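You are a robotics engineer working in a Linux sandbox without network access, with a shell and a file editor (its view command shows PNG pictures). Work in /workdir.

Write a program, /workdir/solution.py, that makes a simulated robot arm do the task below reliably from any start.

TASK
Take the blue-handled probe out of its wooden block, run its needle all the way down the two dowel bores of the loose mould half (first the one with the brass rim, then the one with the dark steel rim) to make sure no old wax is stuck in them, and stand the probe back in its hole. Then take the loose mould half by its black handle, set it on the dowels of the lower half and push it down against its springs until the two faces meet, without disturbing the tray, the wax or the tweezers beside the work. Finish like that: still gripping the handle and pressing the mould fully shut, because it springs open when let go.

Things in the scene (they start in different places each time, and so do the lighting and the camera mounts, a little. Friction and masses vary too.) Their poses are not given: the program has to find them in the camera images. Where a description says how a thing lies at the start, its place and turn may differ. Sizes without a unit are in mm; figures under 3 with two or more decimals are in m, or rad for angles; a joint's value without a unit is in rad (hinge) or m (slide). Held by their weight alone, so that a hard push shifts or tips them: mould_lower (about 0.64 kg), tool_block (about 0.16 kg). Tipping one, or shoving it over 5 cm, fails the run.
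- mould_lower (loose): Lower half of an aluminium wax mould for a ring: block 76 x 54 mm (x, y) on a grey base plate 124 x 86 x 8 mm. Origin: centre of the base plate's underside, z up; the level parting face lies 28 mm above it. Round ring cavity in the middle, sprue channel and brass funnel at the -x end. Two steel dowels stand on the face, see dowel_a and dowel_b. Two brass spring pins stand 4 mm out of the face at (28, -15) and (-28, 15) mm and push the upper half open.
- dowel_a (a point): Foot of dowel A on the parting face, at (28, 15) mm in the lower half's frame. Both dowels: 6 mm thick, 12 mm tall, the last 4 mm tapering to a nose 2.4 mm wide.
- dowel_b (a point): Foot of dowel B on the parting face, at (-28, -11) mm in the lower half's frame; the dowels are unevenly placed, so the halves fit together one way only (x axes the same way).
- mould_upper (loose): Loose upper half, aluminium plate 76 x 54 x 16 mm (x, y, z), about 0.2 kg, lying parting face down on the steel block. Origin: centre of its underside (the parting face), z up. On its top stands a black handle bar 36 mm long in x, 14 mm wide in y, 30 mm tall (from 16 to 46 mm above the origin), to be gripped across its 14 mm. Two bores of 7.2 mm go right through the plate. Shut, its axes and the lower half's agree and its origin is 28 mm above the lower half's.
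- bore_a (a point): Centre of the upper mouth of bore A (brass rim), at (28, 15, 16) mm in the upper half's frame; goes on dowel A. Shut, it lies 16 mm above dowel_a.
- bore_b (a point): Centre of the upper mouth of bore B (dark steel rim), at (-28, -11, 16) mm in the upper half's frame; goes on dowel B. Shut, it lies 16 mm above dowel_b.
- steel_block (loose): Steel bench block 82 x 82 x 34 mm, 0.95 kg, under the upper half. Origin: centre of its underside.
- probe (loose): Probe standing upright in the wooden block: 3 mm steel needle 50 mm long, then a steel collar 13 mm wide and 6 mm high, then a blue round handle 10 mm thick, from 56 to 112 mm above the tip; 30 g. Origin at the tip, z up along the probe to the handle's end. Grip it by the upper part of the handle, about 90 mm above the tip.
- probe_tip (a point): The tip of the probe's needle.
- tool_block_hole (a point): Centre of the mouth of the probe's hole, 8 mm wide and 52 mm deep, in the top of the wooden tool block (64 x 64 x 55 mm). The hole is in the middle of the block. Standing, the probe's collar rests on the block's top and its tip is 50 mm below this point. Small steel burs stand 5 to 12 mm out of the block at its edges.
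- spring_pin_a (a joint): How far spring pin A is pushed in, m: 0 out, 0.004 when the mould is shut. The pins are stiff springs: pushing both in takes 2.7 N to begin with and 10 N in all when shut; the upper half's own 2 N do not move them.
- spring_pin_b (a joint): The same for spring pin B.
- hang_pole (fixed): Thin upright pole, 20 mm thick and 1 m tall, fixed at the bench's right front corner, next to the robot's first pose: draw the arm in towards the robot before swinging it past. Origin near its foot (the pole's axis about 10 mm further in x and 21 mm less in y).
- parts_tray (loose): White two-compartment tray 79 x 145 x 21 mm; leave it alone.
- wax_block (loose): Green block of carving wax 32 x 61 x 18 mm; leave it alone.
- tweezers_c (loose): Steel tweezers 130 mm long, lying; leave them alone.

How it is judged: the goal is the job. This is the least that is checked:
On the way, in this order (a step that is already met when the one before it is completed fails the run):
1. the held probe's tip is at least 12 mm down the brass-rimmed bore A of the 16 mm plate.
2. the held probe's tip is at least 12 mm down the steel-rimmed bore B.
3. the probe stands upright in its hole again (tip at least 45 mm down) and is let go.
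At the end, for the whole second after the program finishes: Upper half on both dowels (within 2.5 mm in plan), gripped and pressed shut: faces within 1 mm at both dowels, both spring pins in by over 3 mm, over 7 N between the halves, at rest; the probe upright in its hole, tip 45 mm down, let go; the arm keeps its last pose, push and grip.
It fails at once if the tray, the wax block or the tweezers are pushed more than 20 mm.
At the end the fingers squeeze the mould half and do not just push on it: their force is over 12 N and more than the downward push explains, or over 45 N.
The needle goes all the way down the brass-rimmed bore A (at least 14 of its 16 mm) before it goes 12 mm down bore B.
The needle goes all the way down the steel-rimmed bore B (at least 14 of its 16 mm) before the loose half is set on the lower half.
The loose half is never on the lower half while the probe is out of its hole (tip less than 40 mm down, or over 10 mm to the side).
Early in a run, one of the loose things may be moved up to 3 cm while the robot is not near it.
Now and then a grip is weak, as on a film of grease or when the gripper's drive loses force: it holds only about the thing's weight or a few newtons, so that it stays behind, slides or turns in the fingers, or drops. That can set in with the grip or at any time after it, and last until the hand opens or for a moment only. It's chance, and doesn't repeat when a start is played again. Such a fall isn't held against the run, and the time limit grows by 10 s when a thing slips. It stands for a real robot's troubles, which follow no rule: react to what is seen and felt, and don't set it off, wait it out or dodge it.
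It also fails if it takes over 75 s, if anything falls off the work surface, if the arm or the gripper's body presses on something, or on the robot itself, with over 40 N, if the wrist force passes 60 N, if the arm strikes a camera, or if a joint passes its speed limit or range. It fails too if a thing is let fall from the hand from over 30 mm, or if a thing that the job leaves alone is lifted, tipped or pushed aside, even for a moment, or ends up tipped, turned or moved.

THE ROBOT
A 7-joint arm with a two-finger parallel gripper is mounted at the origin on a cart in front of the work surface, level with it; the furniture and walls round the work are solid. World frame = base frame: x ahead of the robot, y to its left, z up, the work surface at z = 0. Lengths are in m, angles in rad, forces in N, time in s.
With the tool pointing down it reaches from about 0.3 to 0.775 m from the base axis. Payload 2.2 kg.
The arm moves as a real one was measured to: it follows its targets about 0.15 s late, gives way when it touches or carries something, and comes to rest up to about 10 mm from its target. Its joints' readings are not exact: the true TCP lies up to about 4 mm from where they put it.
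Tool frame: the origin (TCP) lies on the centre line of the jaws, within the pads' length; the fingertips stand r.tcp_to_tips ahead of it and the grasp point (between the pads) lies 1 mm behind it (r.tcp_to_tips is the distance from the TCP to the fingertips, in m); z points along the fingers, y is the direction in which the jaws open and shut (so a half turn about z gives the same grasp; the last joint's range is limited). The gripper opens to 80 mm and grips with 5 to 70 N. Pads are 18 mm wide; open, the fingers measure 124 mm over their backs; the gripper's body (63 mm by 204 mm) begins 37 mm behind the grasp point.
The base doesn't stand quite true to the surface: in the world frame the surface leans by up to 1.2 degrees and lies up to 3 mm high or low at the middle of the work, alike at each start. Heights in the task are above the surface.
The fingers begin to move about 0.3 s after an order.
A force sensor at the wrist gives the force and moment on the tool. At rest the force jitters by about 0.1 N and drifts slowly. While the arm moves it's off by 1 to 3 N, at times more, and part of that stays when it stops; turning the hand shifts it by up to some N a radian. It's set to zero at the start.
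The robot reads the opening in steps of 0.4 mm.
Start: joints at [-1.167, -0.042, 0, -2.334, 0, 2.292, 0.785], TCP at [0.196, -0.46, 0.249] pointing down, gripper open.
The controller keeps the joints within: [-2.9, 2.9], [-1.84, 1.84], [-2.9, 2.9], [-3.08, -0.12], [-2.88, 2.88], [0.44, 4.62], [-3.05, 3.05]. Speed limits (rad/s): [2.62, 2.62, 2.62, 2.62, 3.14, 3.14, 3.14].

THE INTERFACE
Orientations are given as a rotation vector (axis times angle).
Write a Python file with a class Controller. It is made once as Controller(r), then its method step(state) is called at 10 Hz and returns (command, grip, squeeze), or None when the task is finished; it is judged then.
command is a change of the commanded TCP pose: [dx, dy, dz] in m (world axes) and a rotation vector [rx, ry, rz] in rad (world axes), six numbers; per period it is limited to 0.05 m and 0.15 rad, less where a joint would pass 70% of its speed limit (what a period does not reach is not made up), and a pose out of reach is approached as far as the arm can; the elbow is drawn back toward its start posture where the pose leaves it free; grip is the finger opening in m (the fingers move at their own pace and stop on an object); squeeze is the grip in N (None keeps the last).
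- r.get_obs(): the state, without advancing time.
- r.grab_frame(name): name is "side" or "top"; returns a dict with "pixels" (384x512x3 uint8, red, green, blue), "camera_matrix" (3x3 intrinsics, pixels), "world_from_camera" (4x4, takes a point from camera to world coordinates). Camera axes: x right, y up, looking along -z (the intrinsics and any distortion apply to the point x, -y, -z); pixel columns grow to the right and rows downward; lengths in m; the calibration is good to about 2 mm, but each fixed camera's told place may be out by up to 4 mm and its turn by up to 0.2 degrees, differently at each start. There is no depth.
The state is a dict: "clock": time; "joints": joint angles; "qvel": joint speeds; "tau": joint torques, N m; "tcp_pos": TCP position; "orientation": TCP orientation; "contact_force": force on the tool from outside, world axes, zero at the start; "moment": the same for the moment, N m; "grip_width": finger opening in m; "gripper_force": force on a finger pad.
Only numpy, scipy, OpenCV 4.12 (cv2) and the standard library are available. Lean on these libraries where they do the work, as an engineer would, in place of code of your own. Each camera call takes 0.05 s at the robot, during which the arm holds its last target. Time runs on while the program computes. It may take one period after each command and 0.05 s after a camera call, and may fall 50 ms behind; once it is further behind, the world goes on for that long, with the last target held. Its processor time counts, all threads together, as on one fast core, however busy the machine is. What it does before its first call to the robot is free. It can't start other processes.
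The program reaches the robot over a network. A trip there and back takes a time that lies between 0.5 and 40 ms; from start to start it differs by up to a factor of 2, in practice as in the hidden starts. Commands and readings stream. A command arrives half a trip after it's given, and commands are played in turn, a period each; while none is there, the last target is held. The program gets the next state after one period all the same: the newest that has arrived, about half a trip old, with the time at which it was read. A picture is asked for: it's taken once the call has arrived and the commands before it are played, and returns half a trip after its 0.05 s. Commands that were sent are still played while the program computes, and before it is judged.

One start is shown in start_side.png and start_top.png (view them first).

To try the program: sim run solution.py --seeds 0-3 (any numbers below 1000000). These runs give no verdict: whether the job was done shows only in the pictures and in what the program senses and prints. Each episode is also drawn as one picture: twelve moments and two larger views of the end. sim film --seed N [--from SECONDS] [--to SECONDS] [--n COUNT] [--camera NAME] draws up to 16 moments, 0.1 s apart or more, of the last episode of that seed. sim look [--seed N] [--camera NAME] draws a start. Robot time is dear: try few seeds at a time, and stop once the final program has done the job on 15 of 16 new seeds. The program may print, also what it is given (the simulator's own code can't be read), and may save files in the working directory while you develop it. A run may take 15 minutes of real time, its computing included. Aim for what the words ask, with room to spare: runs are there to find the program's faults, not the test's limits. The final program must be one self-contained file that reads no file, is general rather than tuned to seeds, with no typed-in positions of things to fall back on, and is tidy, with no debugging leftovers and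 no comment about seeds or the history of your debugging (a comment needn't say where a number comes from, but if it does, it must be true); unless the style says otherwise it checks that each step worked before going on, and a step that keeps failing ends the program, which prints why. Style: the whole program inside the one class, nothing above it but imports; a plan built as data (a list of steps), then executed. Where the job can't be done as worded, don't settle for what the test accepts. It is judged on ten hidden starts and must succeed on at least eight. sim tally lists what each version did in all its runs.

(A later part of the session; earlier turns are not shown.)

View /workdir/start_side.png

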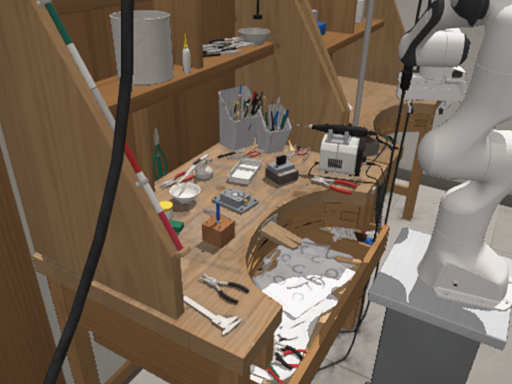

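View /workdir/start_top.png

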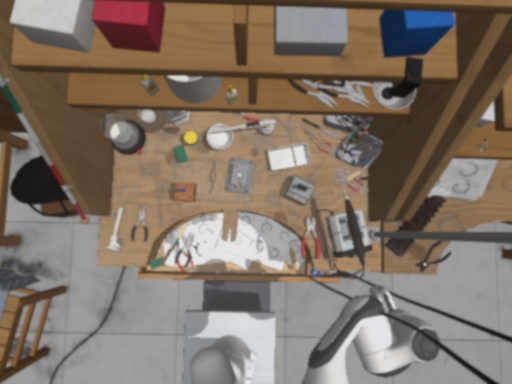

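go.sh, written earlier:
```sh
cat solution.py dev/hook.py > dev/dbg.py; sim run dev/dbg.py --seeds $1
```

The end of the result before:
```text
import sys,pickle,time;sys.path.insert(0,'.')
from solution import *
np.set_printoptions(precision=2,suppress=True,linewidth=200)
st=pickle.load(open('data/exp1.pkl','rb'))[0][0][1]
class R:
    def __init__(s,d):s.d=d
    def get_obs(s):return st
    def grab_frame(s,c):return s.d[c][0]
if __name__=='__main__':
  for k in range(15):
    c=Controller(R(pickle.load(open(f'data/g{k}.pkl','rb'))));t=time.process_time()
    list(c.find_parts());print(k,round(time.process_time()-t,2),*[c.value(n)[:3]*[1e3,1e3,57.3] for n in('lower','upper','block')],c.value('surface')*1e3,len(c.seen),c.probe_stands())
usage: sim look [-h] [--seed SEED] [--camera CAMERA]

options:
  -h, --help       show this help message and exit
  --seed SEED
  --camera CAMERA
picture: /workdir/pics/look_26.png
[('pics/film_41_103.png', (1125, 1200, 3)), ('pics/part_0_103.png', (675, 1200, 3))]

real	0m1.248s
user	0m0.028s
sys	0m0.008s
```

```bash
cd /workdir && python3 -c "
import cv2;print(cv2.imread('pics/look_26.png').shape)"; cat > dev/clr.py <<'E'
from off import *
def clr(c,n):
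    p=np.linalg.inv(c.part(n))@c.hole()[:,3];return p[:2]*1e3,np.linalg.norm(np.maximum(abs(p[:2])-[.032,.102],0))*1e3-5
for k in range(15):
    c=Controller(R(pickle.load(open(f'data/g{k}.pkl','rb'))));list(c.find_parts());print(k,*[c.value(n)[:3]*[1e3,1e3,57.3] for n in('lower','upper','block')],'L',*clr(c,'lower'),'U',*clr(c,'upper'))
E
python3 dev/clr.py
```

```text
(384, 512, 3)
0 [574.18  88.99 342.88] [ 563.95 -163.32  344.42] [548.19 310.34  90.69] L [-90.07 203.86] 112.24620852623966 U [-142.63  451.95] 362.02389657331645
1 [593.03 137.71 340.53] [612.57  -9.92 272.1 ] [543.08 294.26  20.85] L [-99.32 130.91] 68.26775922707081 U [-306.5  -58.4] 269.5043530259751
2 [ 602.09 -115.86  339.81] [612.99  38.92 259.64] [552.94 257.16  11.32] L [-174.99  333.08] 266.74239101494874 U [-203.84  -98.41] 166.84282097501367
3 [561.55  64.46   9.85] [660.04 -74.98 118.25] [580.95 285.71  13.88] L [ 56.96 214.67] 110.40030813792067 U [ 355.18 -100.99] 318.1786721033307
4 [616.99 -95.    -1.06] [592.08  42.14  74.38] [574.92 361.63  13.11] L [-50.5  455.78] 349.2666362168105 U [303.07 102.59] 266.0671660154954
5 [ 623.08 -128.83    6.87] [590.46 133.51  59.33] [619.35 349.75  90.09] L [ 53.56 475.59] 369.20907545025676 U [200.72  85.47] 163.71776506978767
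6 [ 597.82 -203.73   15.69] [593.99  38.95 223.  ] [549.41 206.18  61.58] L [ 64.26 407.72] 302.4199563084041 U [ -81.41 -152.72] 65.81186819925668
7 [573.02  57.06  13.54] [ 566.93 -158.58  289.89] [595.73 251.63  82.28] L [ 67.64 183.84] 84.26499775330035 U [-376.01  166.49] 345.00267944904937
8 [598.03  89.5   14.61] [672.17 -97.33 300.33] [568.32 205.32  86.86] L [  0.46 119.57] 12.568784732768698 U [-313.7    63.06] 276.69679927387614
9 [ 635.51 -116.44   11.21] [625.06  92.41 202.02] [542.   236.65  79.36] L [-23.09 364.53] 257.53468891029564 U [  22.98 -164.85] 57.852782176867805
10 [595.17  83.75  -0.92] [609.37 -94.48 311.23] [565.95 286.09   2.03] L [-32.46 201.84] 94.84500106197086 U [-314.93  218.03] 300.7988831717112
11 [ 604.27 -131.68   15.96] [550.18 132.88 107.9 ] [644.69 227.12  87.33] L [137.52 333.86] 249.7466004410559 U [  60.66 -118.89] 28.267037810482343
12 [616.93 -76.2  345.27] [ 558.34 -223.41  303.12] [629.19 299.12  23.13] L [-83.74 366.06] 264.08343506173964 U [-399.07  344.67] 435.0302304111605
13 [562.62  81.54 342.87] [690.09 -59.62 230.52] [632.06 265.75  25.43] L [ 12.01 196.49] 89.49300644439872 U [-214.15 -251.74] 230.79718561361605
14 [ 597.91 -146.42   14.53] [605.88  84.17 261.23] [627.06 323.13  74.42] L [145.98 447.23] 358.56363236844714 U [-239.39  -15.59] 202.39094442283093
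```

```bash
cd /workdir && mkdir -p data/looks && for s in $(seq 2000 2119); do f=$(sim look --seed $s --camera top | awk '{print $2}'); mv $f data/looks/$s.png; done; cat > dev/clr2.py <<'E'
from off import *
import glob
from multiprocessing import Pool
g=pickle.load(open('data/g0.pkl','rb'))
def one(f):
    c=Controller(R(g));c.snap('top','side');c.frames['top']=dict(c.frames['top'],pixels=cv2.imread(f)[...,::-1].copy());c.frames['side']=dict(c.frames['side'],pixels=c.frames['side']['pixels']*0+100)
    sc=[];fp=c.fit_part
    def w(*a):
        o=fp(*a)
        if a[1]=='top':w.last=o[1]
        return o
    c.fit_part=w
    for n in('lower','upper','block'):
        try:c.find(n)
        except c.Failed:print(f,n,'not found')
        sc.append(w.last)
    return f,[c.value(n)[:3] for n in('lower','upper','block')],[(np.linalg.inv(c.part(n))@c.hole()[:,3])[:2]*1e3 for n in('lower','upper')],sc,c.probe_stands()
o=Pool(4).map(one,sorted(glob.glob('data/looks/*.png')));pickle.dump(o,open('data/looks.pkl','wb'))
cl=lambda p:np.linalg.norm(np.maximum(abs(p)-[32,102],0))-5
for k in(0,1):
    for r in sorted(o,key=lambda r:cl(r[2][k]))[:10]:print(k,r[0],r[2][k],'%.0f'%cl(r[2][k]),'d %.0f'%np.linalg.norm(r[2][k]))
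print(np.sort([r[3] for r in o],axis=0)[:6].T,[r[0] for r in o if not r[4]])
P=np.array([r[1] for r in o]);print(P.min(0),P.max(0))
E
python3 dev/clr2.py
```

```text
data/looks/2066.png lower not found
0 data/looks/2097.png [  2.02 108.15] 1 d 108
0 data/looks/2032.png [ 14.93 113.08] 6 d 114
0 data/looks/2050.png [-43.64 122.95] 19 d 130
0 data/looks/2082.png [ -9.32 132.83] 26 d 133
0 data/looks/2045.png [ 12.83 141.01] 34 d 142
0 data/looks/2055.png [ 10.56 142.46] 35 d 143
0 data/looks/2003.png [ 69.82 118.37] 36 d 137
0 data/looks/2107.png [ 19.77 143.65] 37 d 145
0 data/looks/2064.png [ 20.76 145.1 ] 38 d 147
0 data/looks/2081.png [-68.81 126.1 ] 39 d 144
1 data/looks/2026.png [-57.98 111.58] 23 d 126
1 data/looks/2061.png [   6.4  -141.06] 34 d 141
1 data/looks/2036.png [-48.77 137.48] 34 d 146
1 data/looks/2111.png [ -17.13 -143.  ] 36 d 144
1 data/looks/2078.png [  58.72 -139.51] 41 d 151
1 data/looks/2117.png [  35.16 -148.8 ] 42 d 153
1 data/looks/2063.png [ -71.22 -135.67] 47 d 153
1 data/looks/2092.png [  7.11 154.33] 47 d 154
1 data/looks/2046.png [  94.13 -113.38] 58 d 147
1 data/looks/2030.png [-96.94 -98.79] 60 d 138
[[0.27 0.41 0.46 0.47 0.48 0.48]
 [0.58 0.62 0.62 0.64 0.66 0.66]
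 [0.44 0.52 0.54 0.55 0.57 0.62]] []
[[ 0.52 -0.27 -0.06]
 [ 0.51 -0.3  -0.08]
 [ 0.49  0.13 -0.01]] [[0.65 0.17 6.21]
 [0.68 0.2  6.16]
 [0.68 0.36 1.61]]
```

```bash
cd /workdir && python3 - <<'E'
import pickle,numpy as np,cv2,sys
sys.path.insert(0,'dev')
from off import *
o=pickle.load(open('data/looks.pkl','rb'));g=pickle.load(open('data/g0.pkl','rb'));c=Controller(R(g));c.snap('top')
L=sorted(o,key=lambda r:r[3][0])[:6]+sorted(o,key=lambda r:r[3][2])[:2]+sorted(o,key=lambda r:r[3][1])[:2];t=[]
for r in L:
    im=cv2.resize(cv2.imread(r[0])[115:235,120:370],None,fx=2.5,fy=2.5,interpolation=cv2.INTER_CUBIC)
    for p,z in zip(r[1],(.028,.05,.055)):
        a,b=(c.project('top',c.apply(c.pose(p[0],p[1],z,p[2]),[[0,0,0],[.04,0,0]]))-[120,115])*2.5
        cv2.arrowedLine(im,tuple(a.astype(int)),tuple(b.astype(int)),(0,0,255),1)
    cv2.putText(im,r[0][-8:-4]+str(np.round(r[3],2)),(4,16),0,.55,(0,255,255),2);t.append(im)
cv2.imwrite('pics/low.png',np.vstack([np.hstack(t[i:i+2]) for i in range(0,10,2)]))
E
```

View /workdir/pics/low.png

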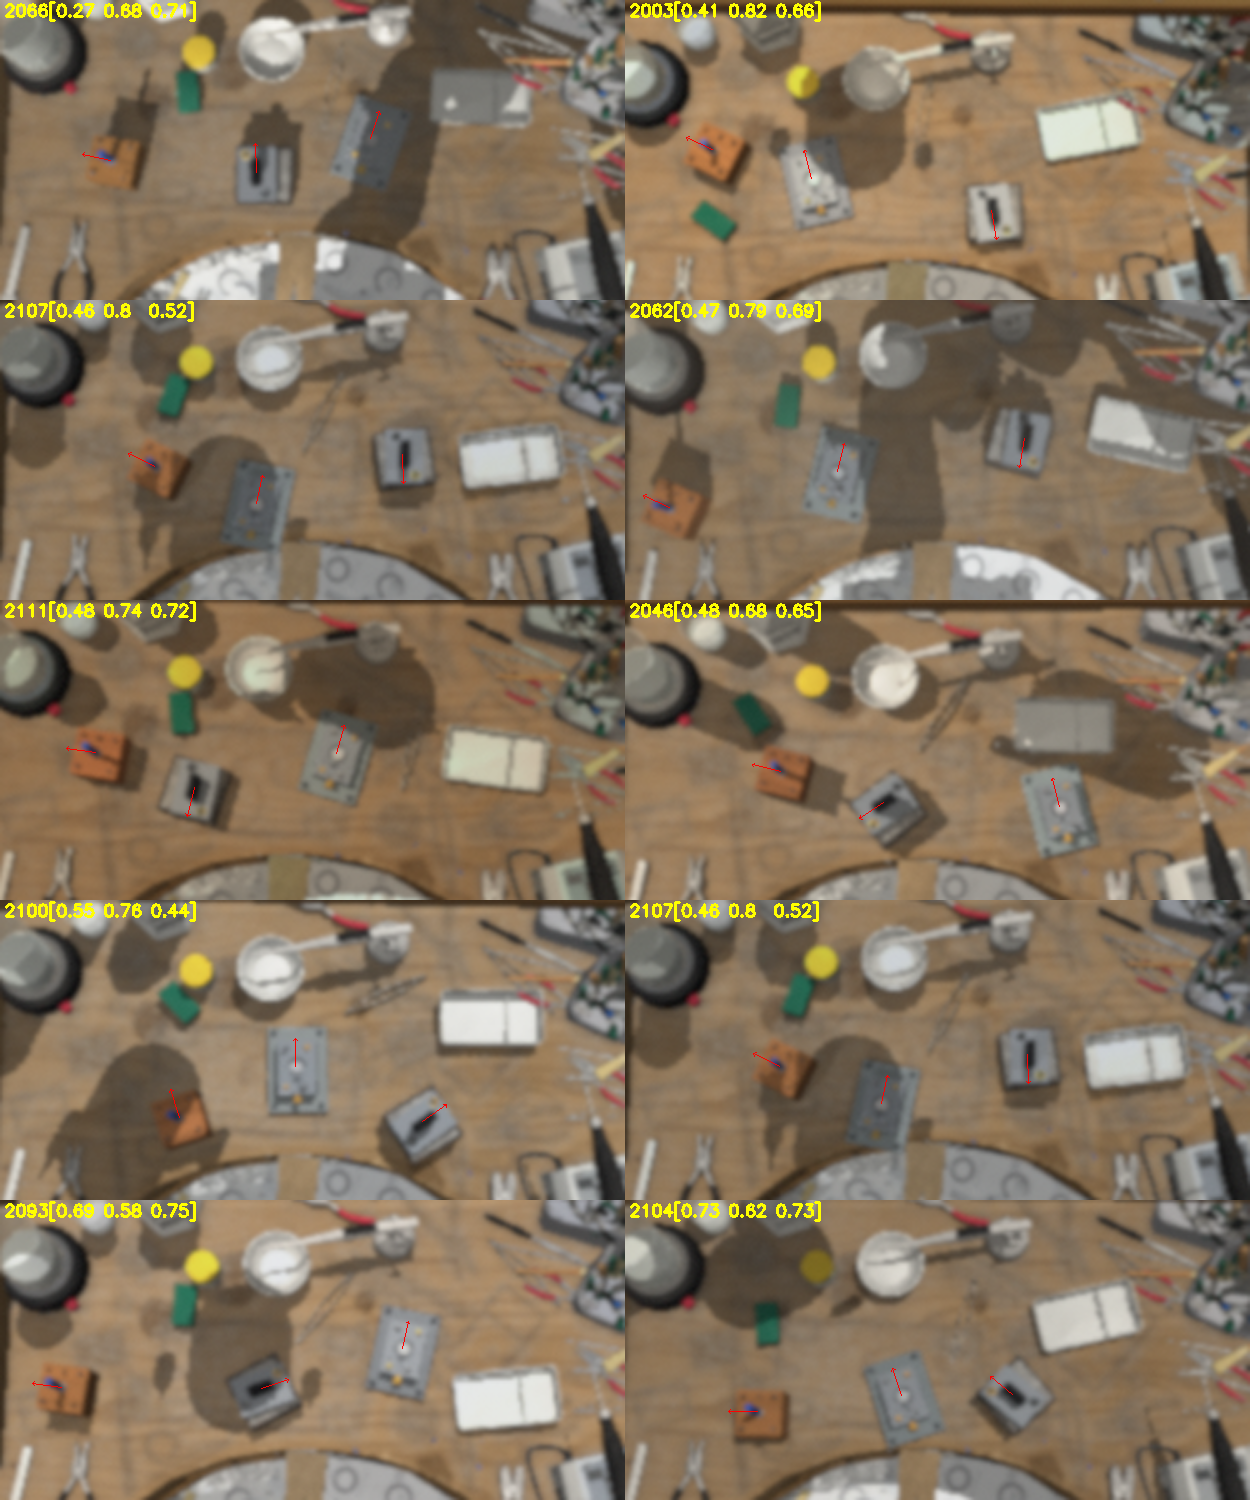

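```bash
cd /workdir && cat > dev/e14.py <<'E'
from ed import edit
edit([
('self.frames, self.backdrop, self.seen, self.beside, self.good_score = {}, None, {}, {}, {}','self.frames, self.backdrop, self.seen, self.beside = {}, None, {}, {}'),
('''        p, score, height = max(tries, key=lambda t: t[1])
        self.good_score[name] = np.clip(0.8 * score, 0.3, 0.45)
''','''        p, _, height = max(tries, key=lambda t: t[1])
'''),
('''        if not self.refresh(name):
            raise self.Failed(f"cannot find''','''        if not self.refresh(name, least_score=0.2):
            raise self.Failed(f"cannot find'''),
('def refresh(self, name):','def refresh(self, name, least_score=0.45):'),
('(("top", self.good_score[name]), ("side", 0.45))','(("top", least_score), ("side", 0.45))'),
('''            if height < self.NEEDLE / 3:
''','''            if height < self.NEEDLE / 3:
                yield from self.make_room()
'''),
('''    def choose_flip(self):''','''    def make_room(self):
        """Slides the tool block aside if the gripper's body would land on the probe when pressing."""
        lower = self.part("lower")
        px, py = (np.linalg.inv(lower) @ self.hole()[:, 3])[:2]
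        overlap = self.BODY[1] + 0.008 - abs(py)
        if abs(px) > self.BODY[0] + 0.005 or overlap < 0:
            return
        self.say("sliding the tool block out of the gripper's way")
        shift = np.sign(py) * min(overlap + 0.007, 0.03) * lower[:2, 1]
        yield from self.move(self.pose(*shift, 0.001) @ self.aim, speed=0.03)
        yield from self.settle(0.002)
        self.x[self.at["block"][:2]] += shift
        self.loosen("block", [0.004, 0.004, 0.1, 0])
        self.forget("block")

    def choose_flip(self):'''),
('''    TCP_TO_CAP, TCP_TO_SENSOR''','''    BODY = (0.032, 0.103)    # half sizes of the gripper's body
    TCP_TO_CAP, TCP_TO_SENSOR'''),
('((0.032, 0.103, 0.037, 0.1),','((*self.BODY, 0.037, 0.1),'),
('self.lift(self.part("upper"), 0.016, 0.06)','self.lift(self.part("upper"), 0.019, 0.06)'),
])
E
cd dev && python3 e14.py && cd .. && cat > dev/flip.py <<'E'
from off import *
import glob
from multiprocessing import Pool
g=pickle.load(open('data/g0.pkl','rb'))
def one(f):
    c=Controller(R(g));c.snap('top','side');c.frames['top']=dict(c.frames['top'],pixels=cv2.imread(f)[...,::-1].copy());c.frames['side']=dict(c.frames['side'],pixels=c.frames['side']['pixels']*0+100)
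    fp=c.fit_part;T=[];out=[]
    def w(*a):
        o=fp(*a)
        if len(a)==6:T.append(o)
        return o
    c.fit_part=w
    for n in('lower','upper'):
        T.clear();c.find(n);b=max(T,key=lambda t:t[1])
        out+=[b[1]-max(s for p,s in T if np.cos(p[2]-b[0][2])<0 or np.linalg.norm((p-b[0])[:2])>.02),np.cos(b[0][2])]
    return f[-8:-4],out
o=Pool(4).map(one,sorted(glob.glob('data/looks/*.png')))
for k in(0,1,2):print([(r[0],round(float(r[1][k]),3)) for r in sorted(o,key=lambda r:r[1][k])[:8]])
E
python3 dev/flip.py; sed -i "s/,'good_score')/)/" dev/hook.py; bash dev/go.sh 2097 | grep -v "side head"
```

```text
[('2046', 0.058), ('2111', 0.069), ('2098', 0.069), ('2024', 0.072), ('2010', 0.072), ('2035', 0.074), ('2057', 0.076), ('2003', 0.076)]
[('2109', 0.919), ('2049', 0.93), ('2032', 0.936), ('2066', 0.936), ('2073', 0.937), ('2023', 0.938), ('2092', 0.939), ('2018', 0.941)]
[('2071', 0.011), ('2116', 0.012), ('2117', 0.03), ('2064', 0.034), ('2070', 0.034), ('2058', 0.034), ('2075', 0.035), ('2030', 0.035)]
seed 2097: ran (47.52 s, 2.62 s of it while the program computed)
  peaks (forces smoothed over 0.04 s; joint_speed as a share of its limit): {'wrist_N': 26.38, 'joint_speed': 0.41}
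  printed:
    log 2933431
      0.2 s  find the parts: done
      4.0 s  swing to the bench: done
            low fit side lower -0.16 [0.6  0.12 0.02]
            low fit side lower 0.1 [0.62 0.14 0.  ]
           9.6 #1 fuse_seat  [-0.49  0.11 -0.96  1.21  1.1 ] -> [-0.12  0.03 -0.    0.08  0.05]
     10.9 s  take the probe: done
           yielded 0.3 h -2.6
     17.0 s  the needle is at the bottom, 18.4 mm down
           17.0 #3 fuse_seat  [ 0.49 -0.1  -2.38  0.19 -2.44] -> [-0.07  0.53 -0.22 -2.46  1.73]
     18.1 s  clear bore A: done
           yielded 0.2 h -1.0
     22.5 s  the needle is at the bottom, 17.0 mm down
           22.5 #5 fuse_seat  [ 0.7  -0.03 -0.97 -0.79 -2.95] -> [ 0.42  0.11 -0.34  4.4  -2.42]
     23.7 s  clear bore B: done
           yielded 0.1 h 0.5
     30.5 s  sliding the tool block out of the gripper's way
     32.2 s  stand the probe back: done
            low fit side lower 0.17 [0.62 0.14 0.01]
            low fit side lower 0.17 [0.62 0.14 0.01]
           34.4 #7 refresh ('top', 'head', 0.5) [ 0.15 -0.42  0.16 -0.5 ] -> [ 0.   -0.01  0.   -0.01]
     40.3 s  take the loose half: done
           yielded 2.6 h 1.0
     44.8 s  set it on the dowels: done
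     46.2 s  -0.7 mm from shut, pressing with 25 N, squeezing with 65 N
     46.2 s  press the mould shut: done
    F [-0.26 -0.62 25.53] cop [4.   2.61] h -0.7 surface [-1.31  8.87 -0.85] joints [ 0.92 -0.52  0.6  -0.37 -0.31 -0.09  0.  ] held [  -0.26   -0.      0.57    0.      1.57 3141.59]
seed 2097 drawn, picture: /workdir/pics/film_42_2097.png
1 run
```

```bash
cd /workdir && cat > dev/flip2.py <<'E'
from off import *
import glob
from multiprocessing import Pool
g=pickle.load(open('data/g0.pkl','rb'))
def one(f):
    c=Controller(R(g));c.snap('top','side');c.frames['top']=dict(c.frames['top'],pixels=cv2.imread(f)[...,::-1].copy());c.frames['side']=dict(c.frames['side'],pixels=c.frames['side']['pixels']*0+100)
    c.find('upper');uv=c.project('top',c.apply(c.part('upper'),[[[.028,.015,.016],[-.028,-.015,.016]]]))
    im=np.log(c.frames['top']['pixels'].astype(np.float32)+10);w=c.blur(im[...,0]-im[...,2],.7)
    v=cv2.remap(w,np.float32(uv),None,cv2.INTER_LINEAR)[0]
    return f[-8:-4],v[0]-v[1]
o=Pool(4).map(one,sorted(glob.glob('data/looks/*.png')))
print([(r[0],round(float(r[1]),3)) for r in sorted(o,key=lambda r:r[1])[:10]],np.median([r[1] for r in o]))
E
python3 dev/flip2.py; python3 dev/tr.py 2933431 30.3 32.3 44.3 46.3; python3 dev/ends.py 2097
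```

View /workdir/pics/ends.png

```text
[('2116', -0.216), ('2027', 0.118), ('2080', 0.123), ('2095', 0.125), ('2058', 0.13), ('2077', 0.131), ('2048', 0.137), ('2010', 0.142), ('2078', 0.144), ('2039', 0.144)] 0.21991532
30.4 [603.2 240.6  93.2] e [-0.1 -0.2 -0.5] [2.8 2.0 1.1] F [-1.3 -0.3  5.5] [-9 30  0] 8.7 65 T
30.5 [603.2 240.6  93.2] e [-0.1  0.5 -0.5] [2.4 1.8 1.9] F [-1.3 -0.5  5.5] [-7 26  0] 8.7 65 
30.6 [603.2 240.6  93.2] e [-0.1  2.0 -0.4] [2.1 1.5 2.0] F [-1.0 -0.1  5.4] [-5 20  0] 8.7 65 
30.7 [603.3 240.8  93.4] e [-0.4  4.0 -0.5] [2.2 2.1 1.6] F [-0.3 -0.4  0.7] [-4  3  0] 8.7 65 
30.8 [603.4 241.7  93.5] e [-0.5  6.0 -0.3] [2.4 2.7 0.5] F [-0.2 -0.9  1.4] [-9  4  1] 8.7 65 
30.9 [603.7 243.4  93.5] e [-1.0  7.2 -0.2] [ 2.3  2.9 -0.7] F [ 0.0 -0.6  0.8] [-17  -2   0] 8.7 65 
31.0 [603.6 245.9  93.5] e [-0.8  7.5 -0.0] [ 2.0  0.9 -2.3] F [-0.1  0.2  0.9] [-16  -2   0] 8.7 65 
31.1 [603.3 249.4  93.6] e [-0.6  6.2  0.1] [ 1.3  0.6 -2.9] F [-0.3  0.4  0.8] [-15  -1   0] 8.7 65 
31.2 [603.1 253.0  93.6] e [-0.5  4.0  0.1] [ 1.0  2.0 -2.9] F [-0.1 -0.1  0.6] [-14  -1   0] 8.7 65 
31.3 [602.9 256.0  93.7] e [-0.3  1.7  0.1] [ 1.4  2.3 -3.9] F [ 0.1 -0.9  0.1] [-11  -2   0] 8.7 65 
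31.4 [602.7 257.8  93.7] e [0.0 0.0 0.0] [ 2.1  0.7 -6.3] F [ 0.1  0.0 -0.0] [-6 -2  0] 8.7 65 
31.5 [602.6 258.3  93.8] e [ 0.1 -0.5 -0.1] [ 2.0  0.7 -6.7] F [-0.1 -0.1 -0.1] [-8 -3  1] 8.7 65 
31.6 [602.7 258.2  93.8] e [0.0 0.0 0.0] [0.0 0.0 0.0] F [-0.0 -0.3 -0.3] [-6 -2  0] 8.7 65 
31.7 [602.7 258.2  93.8] e [-0.0  0.0 -0.0] [-0.2 -0.1  0.4] F [ 0.2 -0.0  0.1] [-5 -2 -1] 8.7 65 
31.8 [602.5 258.5  93.8] e [ 0.1 -0.3  0.0] [-0.2 -0.1 -0.2] F [ 0.4 -0.4  0.3] [-13  -6  -1] 8.7 65 
31.9 [602.1 259.5  93.8] e [ 0.5 -1.2  0.0] [-0.2 -0.1 -1.9] F [-0.1  0.3  0.4] [-8 -3  0] 8.7 65 
32.0 [602.0 259.7  93.8] e [ 0.6 -1.4 -0.0] [-0.2 -0.1 -2.2] F [-0.1  0.3  0.5] [1 0 1] 12.1 0 
32.1 [602.2 259.3  93.8] e [ 0.5 -1.1  0.0] [ 0.2  0.0 -1.8] F [-0.3  0.1  0.1] [ 0 -1  0] 21.2 0 
32.2 [602.4 258.9  93.8] e [ 0.3 -0.6 14.4] [ 0.6  0.2 -1.2] F [ 0.1 -0.1  0.4] [0 0 0] 31.0 0 
32.3 [602.4 258.7  93.8] e [ 0.2 -0.4 28.8] [ 0.7  0.2 -0.9] F [-0.3  0.2  0.0] [ 0  0 -1] 38.6 0 
44.4 [623.1 140.9  61.5] e [-0.6 -0.1 -8.1] [-0.3 -0.2  1.6] F [-0.4 -0.4  4.0] [-12   6  -2] 13.6 65 T
44.5 [623.1 141.0  60.7] e [-0.6 -0.2 -9.1] [ 2.1  1.0 -4.3] F [-0.7 -1.2  6.1] [-16  18  -3] 13.6 65 T
44.6 [623.1 141.0  60.2] e [-0.7 -0.2 -0.5] [ 2.3  1.1 -3.0] F [-1.3 -0.2  7.0] [-7 25  2] 13.6 65 T
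44.7 [623.2 140.9  59.6] e [-0.8 -0.2 -0.5] [-0.5  0.5  2.3] F [-1.3 -0.5  7.8] [-7 34  5] 13.6 65 T
44.8 [623.1 140.9  59.4] e [-0.7 -0.2 -0.5] [-1.0 -0.1  3.0] F [ 0.6 -0.4  7.3] [-9 -6  2] 13.6 65 T
44.9 [623.0 140.9  59.4] e [-0.7 -0.2 -0.5] [-0.3 -0.2  0.1] F [ 0.8 -0.2  8.0] [ -7 -11  -4] 13.6 65 T
45.0 [622.6 140.9  59.0] e [-0.0 -0.1 -0.5] [ 1.6 -0.6 -1.3] F [1.8 0.4 8.3] [  4 -40  -1] 13.6 65 T
45.1 [621.7 140.7  58.0] e [ 1.4  0.1 -0.5] [ 2.3 -2.9 -0.5] F [ 2.1  0.2 11.9] [ 11 -48   0] 13.6 65 T
45.2 [621.6 140.7  57.9] e [ 1.5  0.0 -0.5] [ 0.9 -3.5  2.2] F [-0.0  0.1 18.3] [ 0 -6  9] 13.6 65 T
45.3 [621.5 140.7  57.7] e [ 0.9  0.0 -0.5] [ 0.3 -3.8  0.8] F [-3.1 -1.0 24.0] [-12  43   1] 13.6 65 T
45.4 [621.5 140.7  57.7] e [ 0.4  0.1 -0.5] [ 1.1 -3.7 -0.8] F [-2.9 -1.0 25.5] [-12  48  -4] 13.6 65 T
45.5 [621.5 140.7  57.6] e [-0.1  0.1 -0.5] [ 2.0 -3.7 -0.6] F [-2.8 -0.9 28.0] [-17  48  -3] 13.6 65 T
45.6 [621.4 140.7  57.6] e [-0.2  0.1 -0.5] [ 1.5 -3.9  1.3] F [-1.4 -0.9 27.8] [-14  23   6] 13.6 65 T
45.7 [621.4 140.7  57.6] e [-0.2  0.1 -0.5] [ 1.4 -3.9  0.7] F [-0.4 -0.7 25.9] [-10  -1   3] 13.6 65 T
45.8 [621.4 140.7  57.6] e [-0.2  0.1 -0.5] [ 1.9 -3.8 -0.5] F [-0.3 -0.5 26.2] [-9  1 -2] 13.6 65 T
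45.9 [621.4 140.7  57.6] e [-0.2  0.1 -0.5] [ 2.1 -3.8  0.1] F [-0.2 -0.7 25.7] [-7 -5  0] 13.6 65 T
46.0 [621.4 140.7  57.6] e [-0.2  0.1 -0.5] [ 1.6 -3.9  1.2] F [-0.4 -0.6 25.9] [-10  -3   7] 13.6 65 T
46.1 [621.4 140.7  57.6] e [-0.2  0.1 -0.5] [ 1.3 -4.0  0.4] F [-0.3 -0.6 25.6] [-8 -2  3] 13.6 65 T
46.2 [621.4 140.7  57.7] e [-0.2  0.1 -0.5] [ 1.9 -3.8 -0.4] F [-0.1 -0.6 24.9] [-7 -5 -2] 13.6 65 T
```

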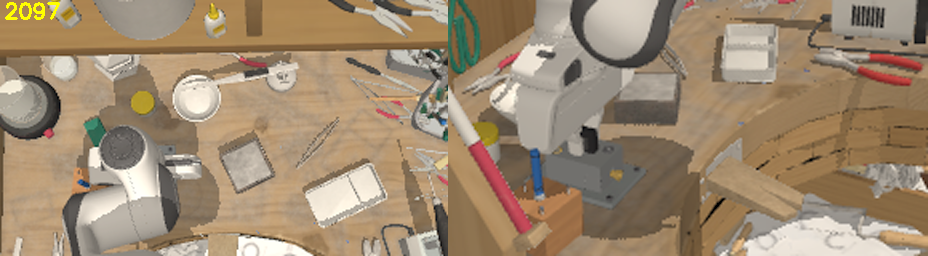

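```bash
cd /workdir && cat > dev/e15.py <<'E'
from ed import edit
edit([
('''        p, _, height = max(tries, key=lambda t: t[1])
''','''        if name == "upper":
            tries = [(p, score, height) for p, score, height in tries if self.brass_at_a(p, height)] or tries
        p, _, height = max(tries, key=lambda t: t[1])
'''),
('''    def ground(self''','''    def brass_at_a(self, p, height):
        """Whether, with the loose half at p, bore A's rim looks yellower than the opposite corner."""
        half = self.scene("upper", height, p)[-1][1]
        corners = np.c_[np.outer([1, -1], self.BORES["A"]), [self.PLATE] * 2]
        colour = np.log(self.frames["top"]["pixels"].astype(np.float32) + 10)
        warmth = self.blur(colour[..., 0] - colour[..., 2], 0.7)
        a, opposite = (cv2.getRectSubPix(warmth, (1, 1), tuple(uv)).item()
                       for uv in self.project("top", self.apply(half, corners)))
        return a > opposite

    def ground(self'''),
])
E
cd dev && python3 e15.py && cd .. && python3 dev/flip2.py && python3 dev/clr2.py | tail -8; python3 dev/fu.py 2824778:8 2765664:7| grep -v "^  "; python3 - <<'E'
import cv2,numpy as np
t=[cv2.resize(cv2.imread(f'/workdir/data/looks/{s}.png')[140:230,150:350],None,fx=5,fy=5,interpolation=cv2.INTER_CUBIC) for s in(2116,2071)]
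cv2.imwrite('/workdir/pics/t.png',np.vstack(t))
import pickle
for r in pickle.load(open('/workdir/data/looks.pkl','rb')):
    if r[0][-8:-4] in('2116','2071'):print(r[0],r[1][1]*[1,1,57.3])
E
```

View /workdir/pics/t.png

```text
[('2027', 0.118), ('2080', 0.123), ('2095', 0.125), ('2058', 0.13), ('2077', 0.131), ('2048', 0.137), ('2010', 0.142), ('2078', 0.144), ('2039', 0.144), ('2006', 0.147)] 0.21991532
[[0.27 0.41 0.46 0.47 0.48 0.48]
 [0.58 0.62 0.62 0.64 0.66 0.68]
 [0.44 0.52 0.54 0.55 0.57 0.62]] []
[[ 0.52 -0.27 -0.06]
 [ 0.51 -0.3  -0.08]
 [ 0.49  0.13 -0.01]] [[0.65 0.17 6.21]
 [0.68 0.2  6.16]
 [0.68 0.36 1.61]]
2824778:8 [ 607.96   79.86 4565.72   33.98] [ 605.88   -9.17 5386.31   -0.  ] 0.2451944351196289
2765664:7 [ 550.93  132.62 1882.43   34.01] [ 550.96  132.68 1875.97   34.04] 0.29381537437438965
data/looks/2071.png [ 6.08725189e-01 -1.22540756e-01  3.08575937e+02]
data/looks/2116.png [5.90107674e-01 1.40482587e-02 2.34915428e+02]
```

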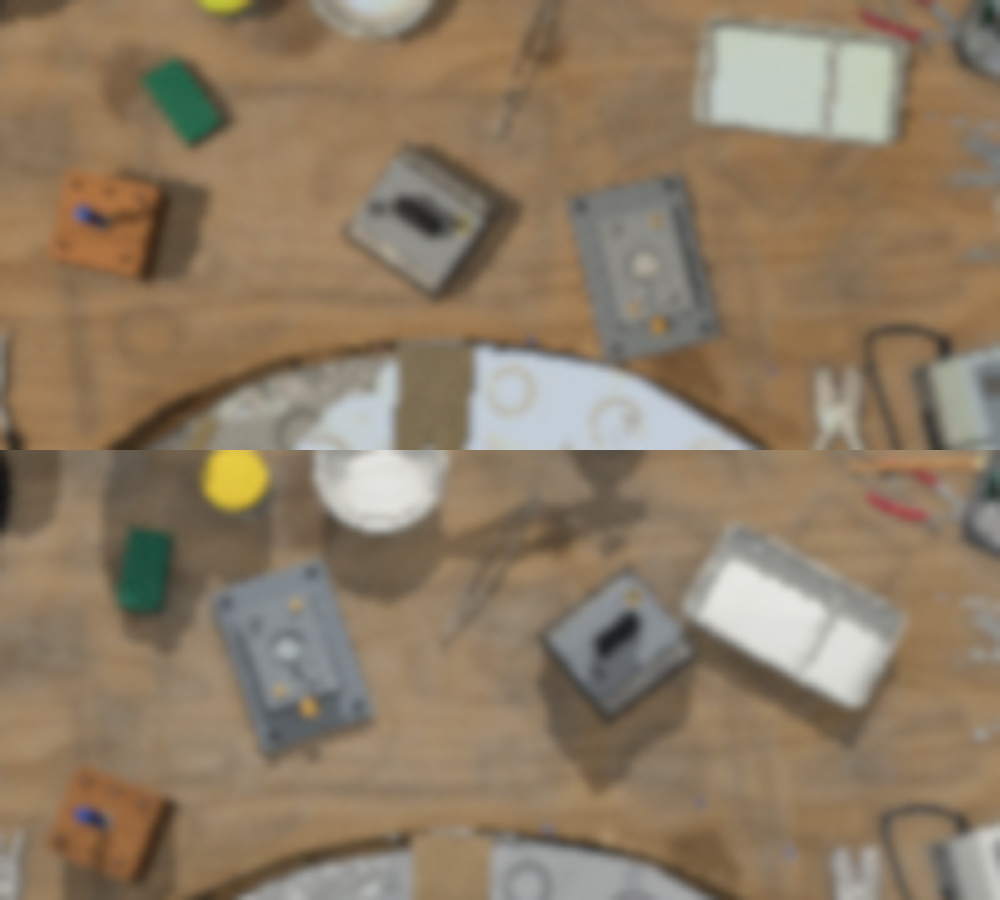

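```bash
cd /workdir && md5sum solution.py && sim run solution.py --seeds 200-203 | grep -v ": done\|printed\|drawn" ; python3 dev/ends.py 200 201 202 203
```

View /workdir/pics/ends.png

```text
c2bd1a90e6f19f6823107cc853dfffc9  solution.py
seed 200: ran (48.13 s, 1.82 s of it while the program computed)
  peaks (forces smoothed over 0.04 s; joint_speed as a share of its limit): {'wrist_N': 26.83, 'joint_speed': 0.48}
      4.7 s  the lower has moved
     16.0 s  the needle is at the bottom, 17.4 mm down
     21.8 s  the needle is at the bottom, 15.8 mm down
     36.5 s  the grip has gone weak
     46.8 s  -0.7 mm from shut, pressing with 25 N, squeezing with 65 N
seed 201: ran (49.32 s, 1.67 s of it while the program computed)
  peaks (forces smoothed over 0.04 s; joint_speed as a share of its limit): {'wrist_N': 28.0, 'joint_speed': 0.45}
      4.8 s  the lower has moved
     12.1 s  the grip has gone weak
     17.8 s  the needle is at the bottom, 18.6 mm down
     23.7 s  the needle is at the bottom, 16.0 mm down
     48.0 s  -0.6 mm from shut, pressing with 25 N, squeezing with 65 N
seed 202: ran (51.08 s, 1.66 s of it while the program computed)
  peaks (forces smoothed over 0.04 s; joint_speed as a share of its limit): {'wrist_N': 25.99, 'joint_speed': 0.42}
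      4.9 s  the lower has moved
     17.4 s  the needle is at the bottom, 17.2 mm down
     23.6 s  the needle is at the bottom, 16.3 mm down
     40.0 s  the grip has gone weak
     49.7 s  -1.1 mm from shut, pressing with 27 N, squeezing with 65 N
seed 203: ran (46.92 s, 2.58 s of it while the program computed)
  peaks (forces smoothed over 0.04 s; joint_speed as a share of its limit): {'wrist_N': 26.63, 'joint_speed': 0.42}
     17.1 s  the needle is at the bottom, 18.2 mm down
     22.5 s  the needle is at the bottom, 16.9 mm down
     45.6 s  -0.9 mm from shut, pressing with 26 N, squeezing with 65 N
4 run
```

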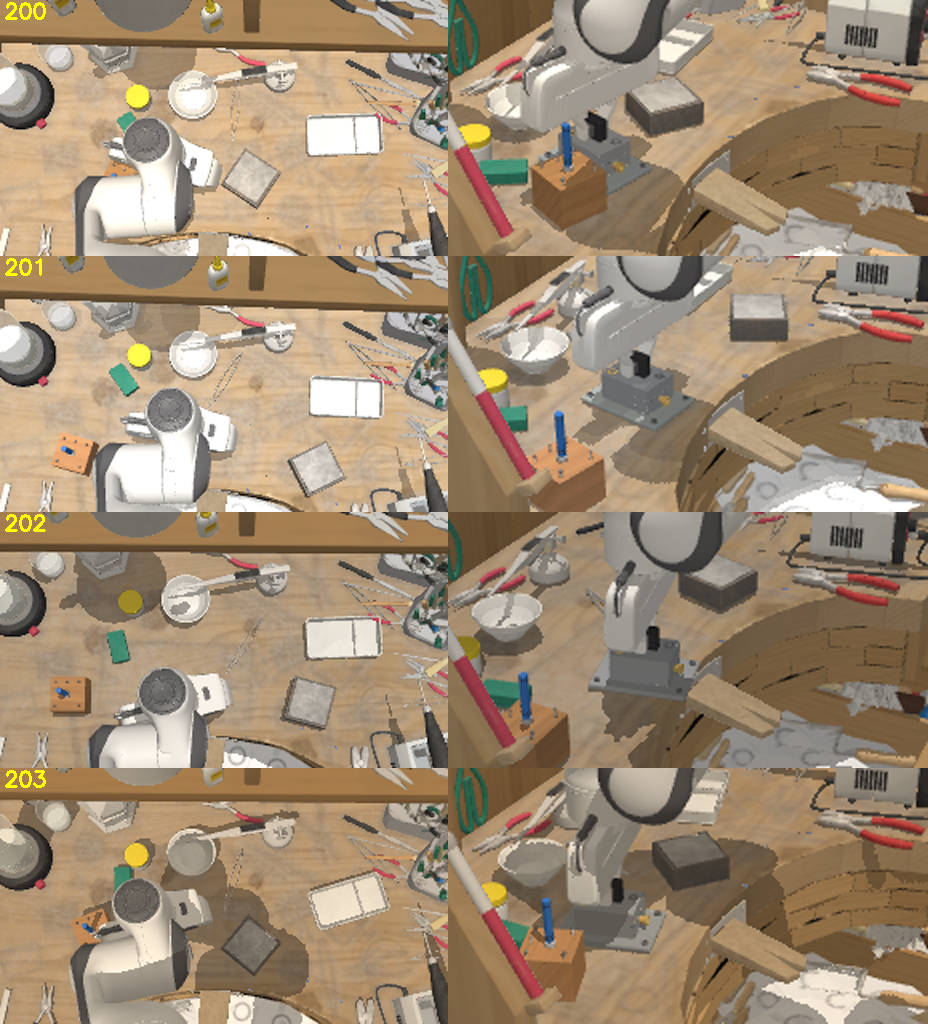

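```bash
cd /workdir && sim run solution.py --seeds 204-207 | grep -v ": done\|printed\|drawn" ; python3 dev/ends.py 204 205 206 207
```

View /workdir/pics/ends.png

```text
seed 204: ran (48.34 s, 1.82 s of it while the program computed)
  peaks (forces smoothed over 0.04 s; joint_speed as a share of its limit): {'wrist_N': 26.98, 'joint_speed': 0.4}
      4.9 s  the lower has moved
     16.8 s  the needle is at the bottom, 17.6 mm down
     22.9 s  the needle is at the bottom, 16.2 mm down
     47.0 s  -0.8 mm from shut, pressing with 25 N, squeezing with 65 N
seed 205: ran (46.83 s, 1.89 s of it while the program computed)
  peaks (forces smoothed over 0.04 s; joint_speed as a share of its limit): {'wrist_N': 25.51, 'joint_speed': 0.48}
      5.1 s  the lower has moved
     16.7 s  the needle is at the bottom, 18.0 mm down
     22.8 s  the needle is at the bottom, 16.8 mm down
     45.5 s  -0.7 mm from shut, pressing with 27 N, squeezing with 65 N
seed 206: ran (44.32 s, 1.71 s of it while the program computed)
  peaks (forces smoothed over 0.04 s; joint_speed as a share of its limit): {'wrist_N': 24.91, 'joint_speed': 0.42}
      4.9 s  the lower has moved
     15.6 s  the needle is at the bottom, 16.8 mm down
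     21.7 s  the needle is at the bottom, 16.3 mm down
     43.0 s  -0.5 mm from shut, pressing with 26 N, squeezing with 65 N
seed 207: ran (46.72 s, 2.08 s of it while the program computed)
  peaks (forces smoothed over 0.04 s; joint_speed as a share of its limit): {'wrist_N': 28.05, 'joint_speed': 0.39}
      5.1 s  the lower has moved
     17.0 s  the needle is at the bottom, 16.5 mm down
     22.6 s  the needle is at the bottom, 16.1 mm down
     45.4 s  -0.7 mm from shut, pressing with 25 N, squeezing with 65 N
4 run
```

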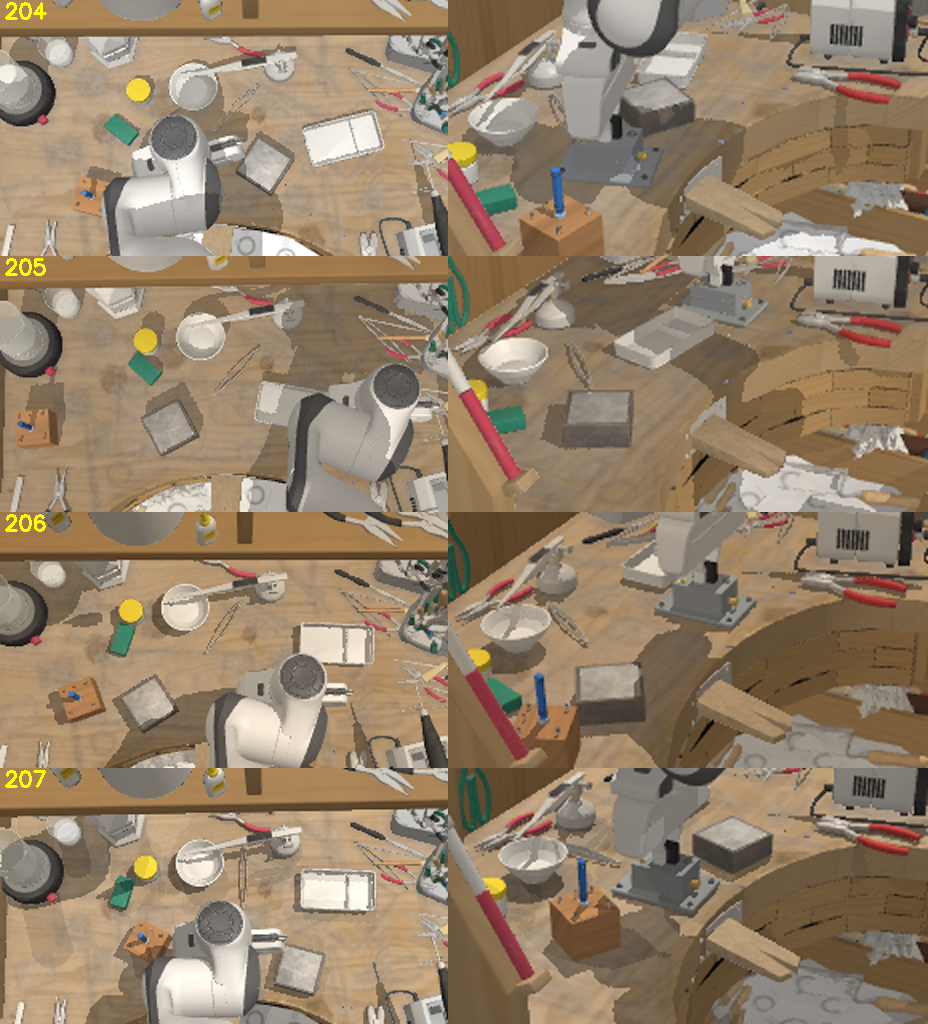

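```bash
cd /workdir && sim run solution.py --seeds 208-211 | grep -v ": done\|printed\|drawn" ; python3 dev/ends.py 208 209 210 211
```

View /workdir/pics/ends.png

```text
seed 208: ran (44.94 s, 1.81 s of it while the program computed)
  peaks (forces smoothed over 0.04 s; joint_speed as a share of its limit): {'wrist_N': 25.72, 'joint_speed': 0.47}
      4.8 s  the lower has moved
     16.5 s  the needle is at the bottom, 17.3 mm down
     22.1 s  the needle is at the bottom, 17.1 mm down
     43.6 s  -0.8 mm from shut, pressing with 27 N, squeezing with 65 N
seed 209: ran (44.63 s, 1.69 s of it while the program computed)
  peaks (forces smoothed over 0.04 s; joint_speed as a share of its limit): {'wrist_N': 23.54, 'joint_speed': 0.47}
      5.0 s  the lower has moved
     15.9 s  the needle is at the bottom, 17.1 mm down
     22.1 s  the needle is at the bottom, 16.9 mm down
     43.3 s  -0.6 mm from shut, pressing with 25 N, squeezing with 65 N
seed 210: ran (44.16 s, 1.72 s of it while the program computed)
  peaks (forces smoothed over 0.04 s; joint_speed as a share of its limit): {'wrist_N': 23.46, 'joint_speed': 0.44}
      4.7 s  the lower has moved
     15.6 s  the needle is at the bottom, 17.2 mm down
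     21.5 s  the needle is at the bottom, 16.6 mm down
     42.8 s  -0.8 mm from shut, pressing with 25 N, squeezing with 65 N
seed 211: ran (50.41 s, 1.82 s of it while the program computed)
  peaks (forces smoothed over 0.04 s; joint_speed as a share of its limit): {'wrist_N': 23.66, 'joint_speed': 0.44}
      4.8 s  the lower has moved
     17.1 s  clear bore A: the needle stopped 8.5 mm above the bottom
     21.0 s  the needle is at the bottom, 17.4 mm down
     26.3 s  the needle is at the bottom, 16.5 mm down
     49.1 s  -0.6 mm from shut, pressing with 26 N, squeezing with 65 N
4 run
```

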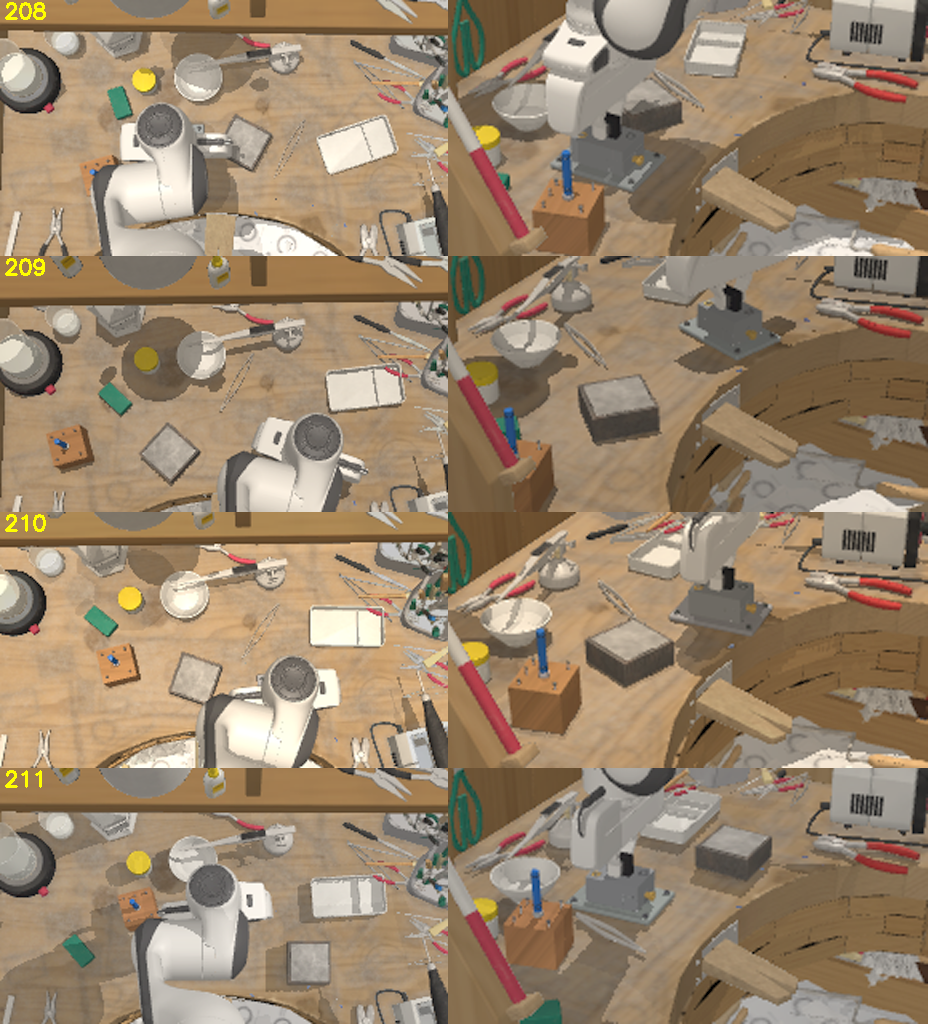

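```bash
cd /workdir && sim run solution.py --seeds 212-215 | grep -v ": done\|printed\|drawn" ; python3 dev/ends.py 212 213 214 215; sim tally; md5sum solution.py
```

View /workdir/pics/ends.png

```text
seed 212: ran (46.11 s, 1.91 s of it while the program computed)
  peaks (forces smoothed over 0.04 s; joint_speed as a share of its limit): {'wrist_N': 27.06, 'joint_speed': 0.44}
      4.8 s  the lower has moved
     15.9 s  the needle is at the bottom, 18.1 mm down
     22.0 s  the needle is at the bottom, 16.2 mm down
     44.8 s  -0.9 mm from shut, pressing with 25 N, squeezing with 65 N
seed 213: ran (44.83 s, 1.8 s of it while the program computed)
  peaks (forces smoothed over 0.04 s; joint_speed as a share of its limit): {'wrist_N': 22.79, 'joint_speed': 0.42}
      4.9 s  the lower has moved
     16.0 s  the needle is at the bottom, 17.1 mm down
     22.0 s  the needle is at the bottom, 16.7 mm down
     43.5 s  -0.1 mm from shut, pressing with 24 N, squeezing with 65 N
seed 214: ran (47.51 s, 1.68 s of it while the program computed)
  peaks (forces smoothed over 0.04 s; joint_speed as a share of its limit): {'wrist_N': 24.63, 'joint_speed': 0.41}
      4.9 s  the lower has moved
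     16.9 s  the needle is at the bottom, 18.0 mm down
     17.1 s  the grip has gone weak
     23.0 s  the needle is at the bottom, 16.8 mm down
     46.2 s  -1.6 mm from shut, pressing with 26 N, squeezing with 65 N
seed 215: ran (47.34 s, 1.81 s of it while the program computed)
  peaks (forces smoothed over 0.04 s; joint_speed as a share of its limit): {'wrist_N': 22.62, 'joint_speed': 0.44}
      5.1 s  the lower has moved
     18.0 s  the needle is at the bottom, 21.4 mm down
     23.5 s  the needle is at the bottom, 16.6 mm down
     46.0 s  -0.7 mm from shut, pressing with 24 N, squeezing with 65 N
4 run
versions 1-3: 16 runs
version 4, dev/dbg.py: 1 runs, on seeds 6; peak wrist force 26 N, highest fall 0 mm, largest shift of a thing to be left alone 0 mm
version 5, dev/dbg.py: 3 runs, on seeds 0-2; peak wrist force 44 N, highest fall 0 mm, largest shift of a thing to be left alone 0 mm
version 6, dev/dbg.py: 3 runs, on seeds 3-5; peak wrist force 0 N, highest fall 0 mm, largest shift of a thing to be left alone 0 mm
version 7, dev/dbg.py: 3 runs, on seeds 3-5; peak wrist force 28 N, highest fall 0 mm, largest shift of a thing to be left alone 0 mm
version 8, dev/dbg.py: 6 runs, on seeds 7-12; peak wrist force 29 N, highest fall 0 mm, largest shift of a thing to be left alone 0 mm
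version 9, dev/dbg.py: 2 runs, on seeds 7,11; peak wrist force 29 N, highest fall 0 mm, largest shift of a thing to be left alone 0 mm
version 10, dev/fault.py: 1 runs, on seeds 13; peak wrist force 30 N, highest fall 0 mm, largest shift of a thing to be left alone 0 mm
version 11, dev/fault.py: 1 runs, on seeds 14; peak wrist force 5 N, highest fall 20 mm, largest shift of a thing to be left alone 0 mm
version 12, dev/fault.py: 1 runs, on seeds 14; peak wrist force 27 N, highest fall 21 mm, largest shift of a thing to be left alone 0 mm
version 13, solution.py: 4 runs, on seeds 100-103; peak wrist force 28 N, highest fall 0 mm, largest shift of a thing to be left alone 0 mm
version 14, dev/dbg.py: 1 runs, on seeds 2097; peak wrist force 26 N, highest fall 0 mm, largest shift of a thing to be left alone 0 mm
version 15, solution.py as it stands: 16 runs, on seeds 200-215; peak wrist force 28 N, highest fall 0 mm, largest shift of a thing to be left alone 0 mm
c2bd1a90e6f19f6823107cc853dfffc9  solution.py
```

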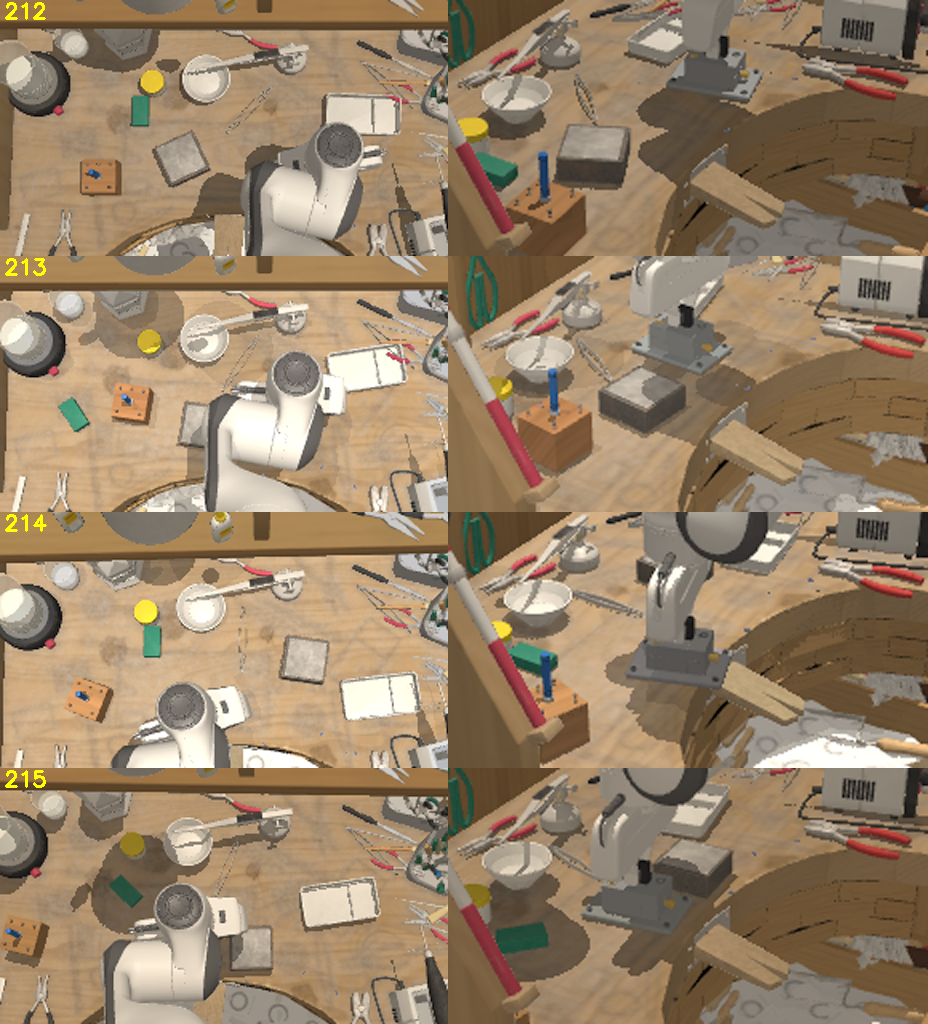

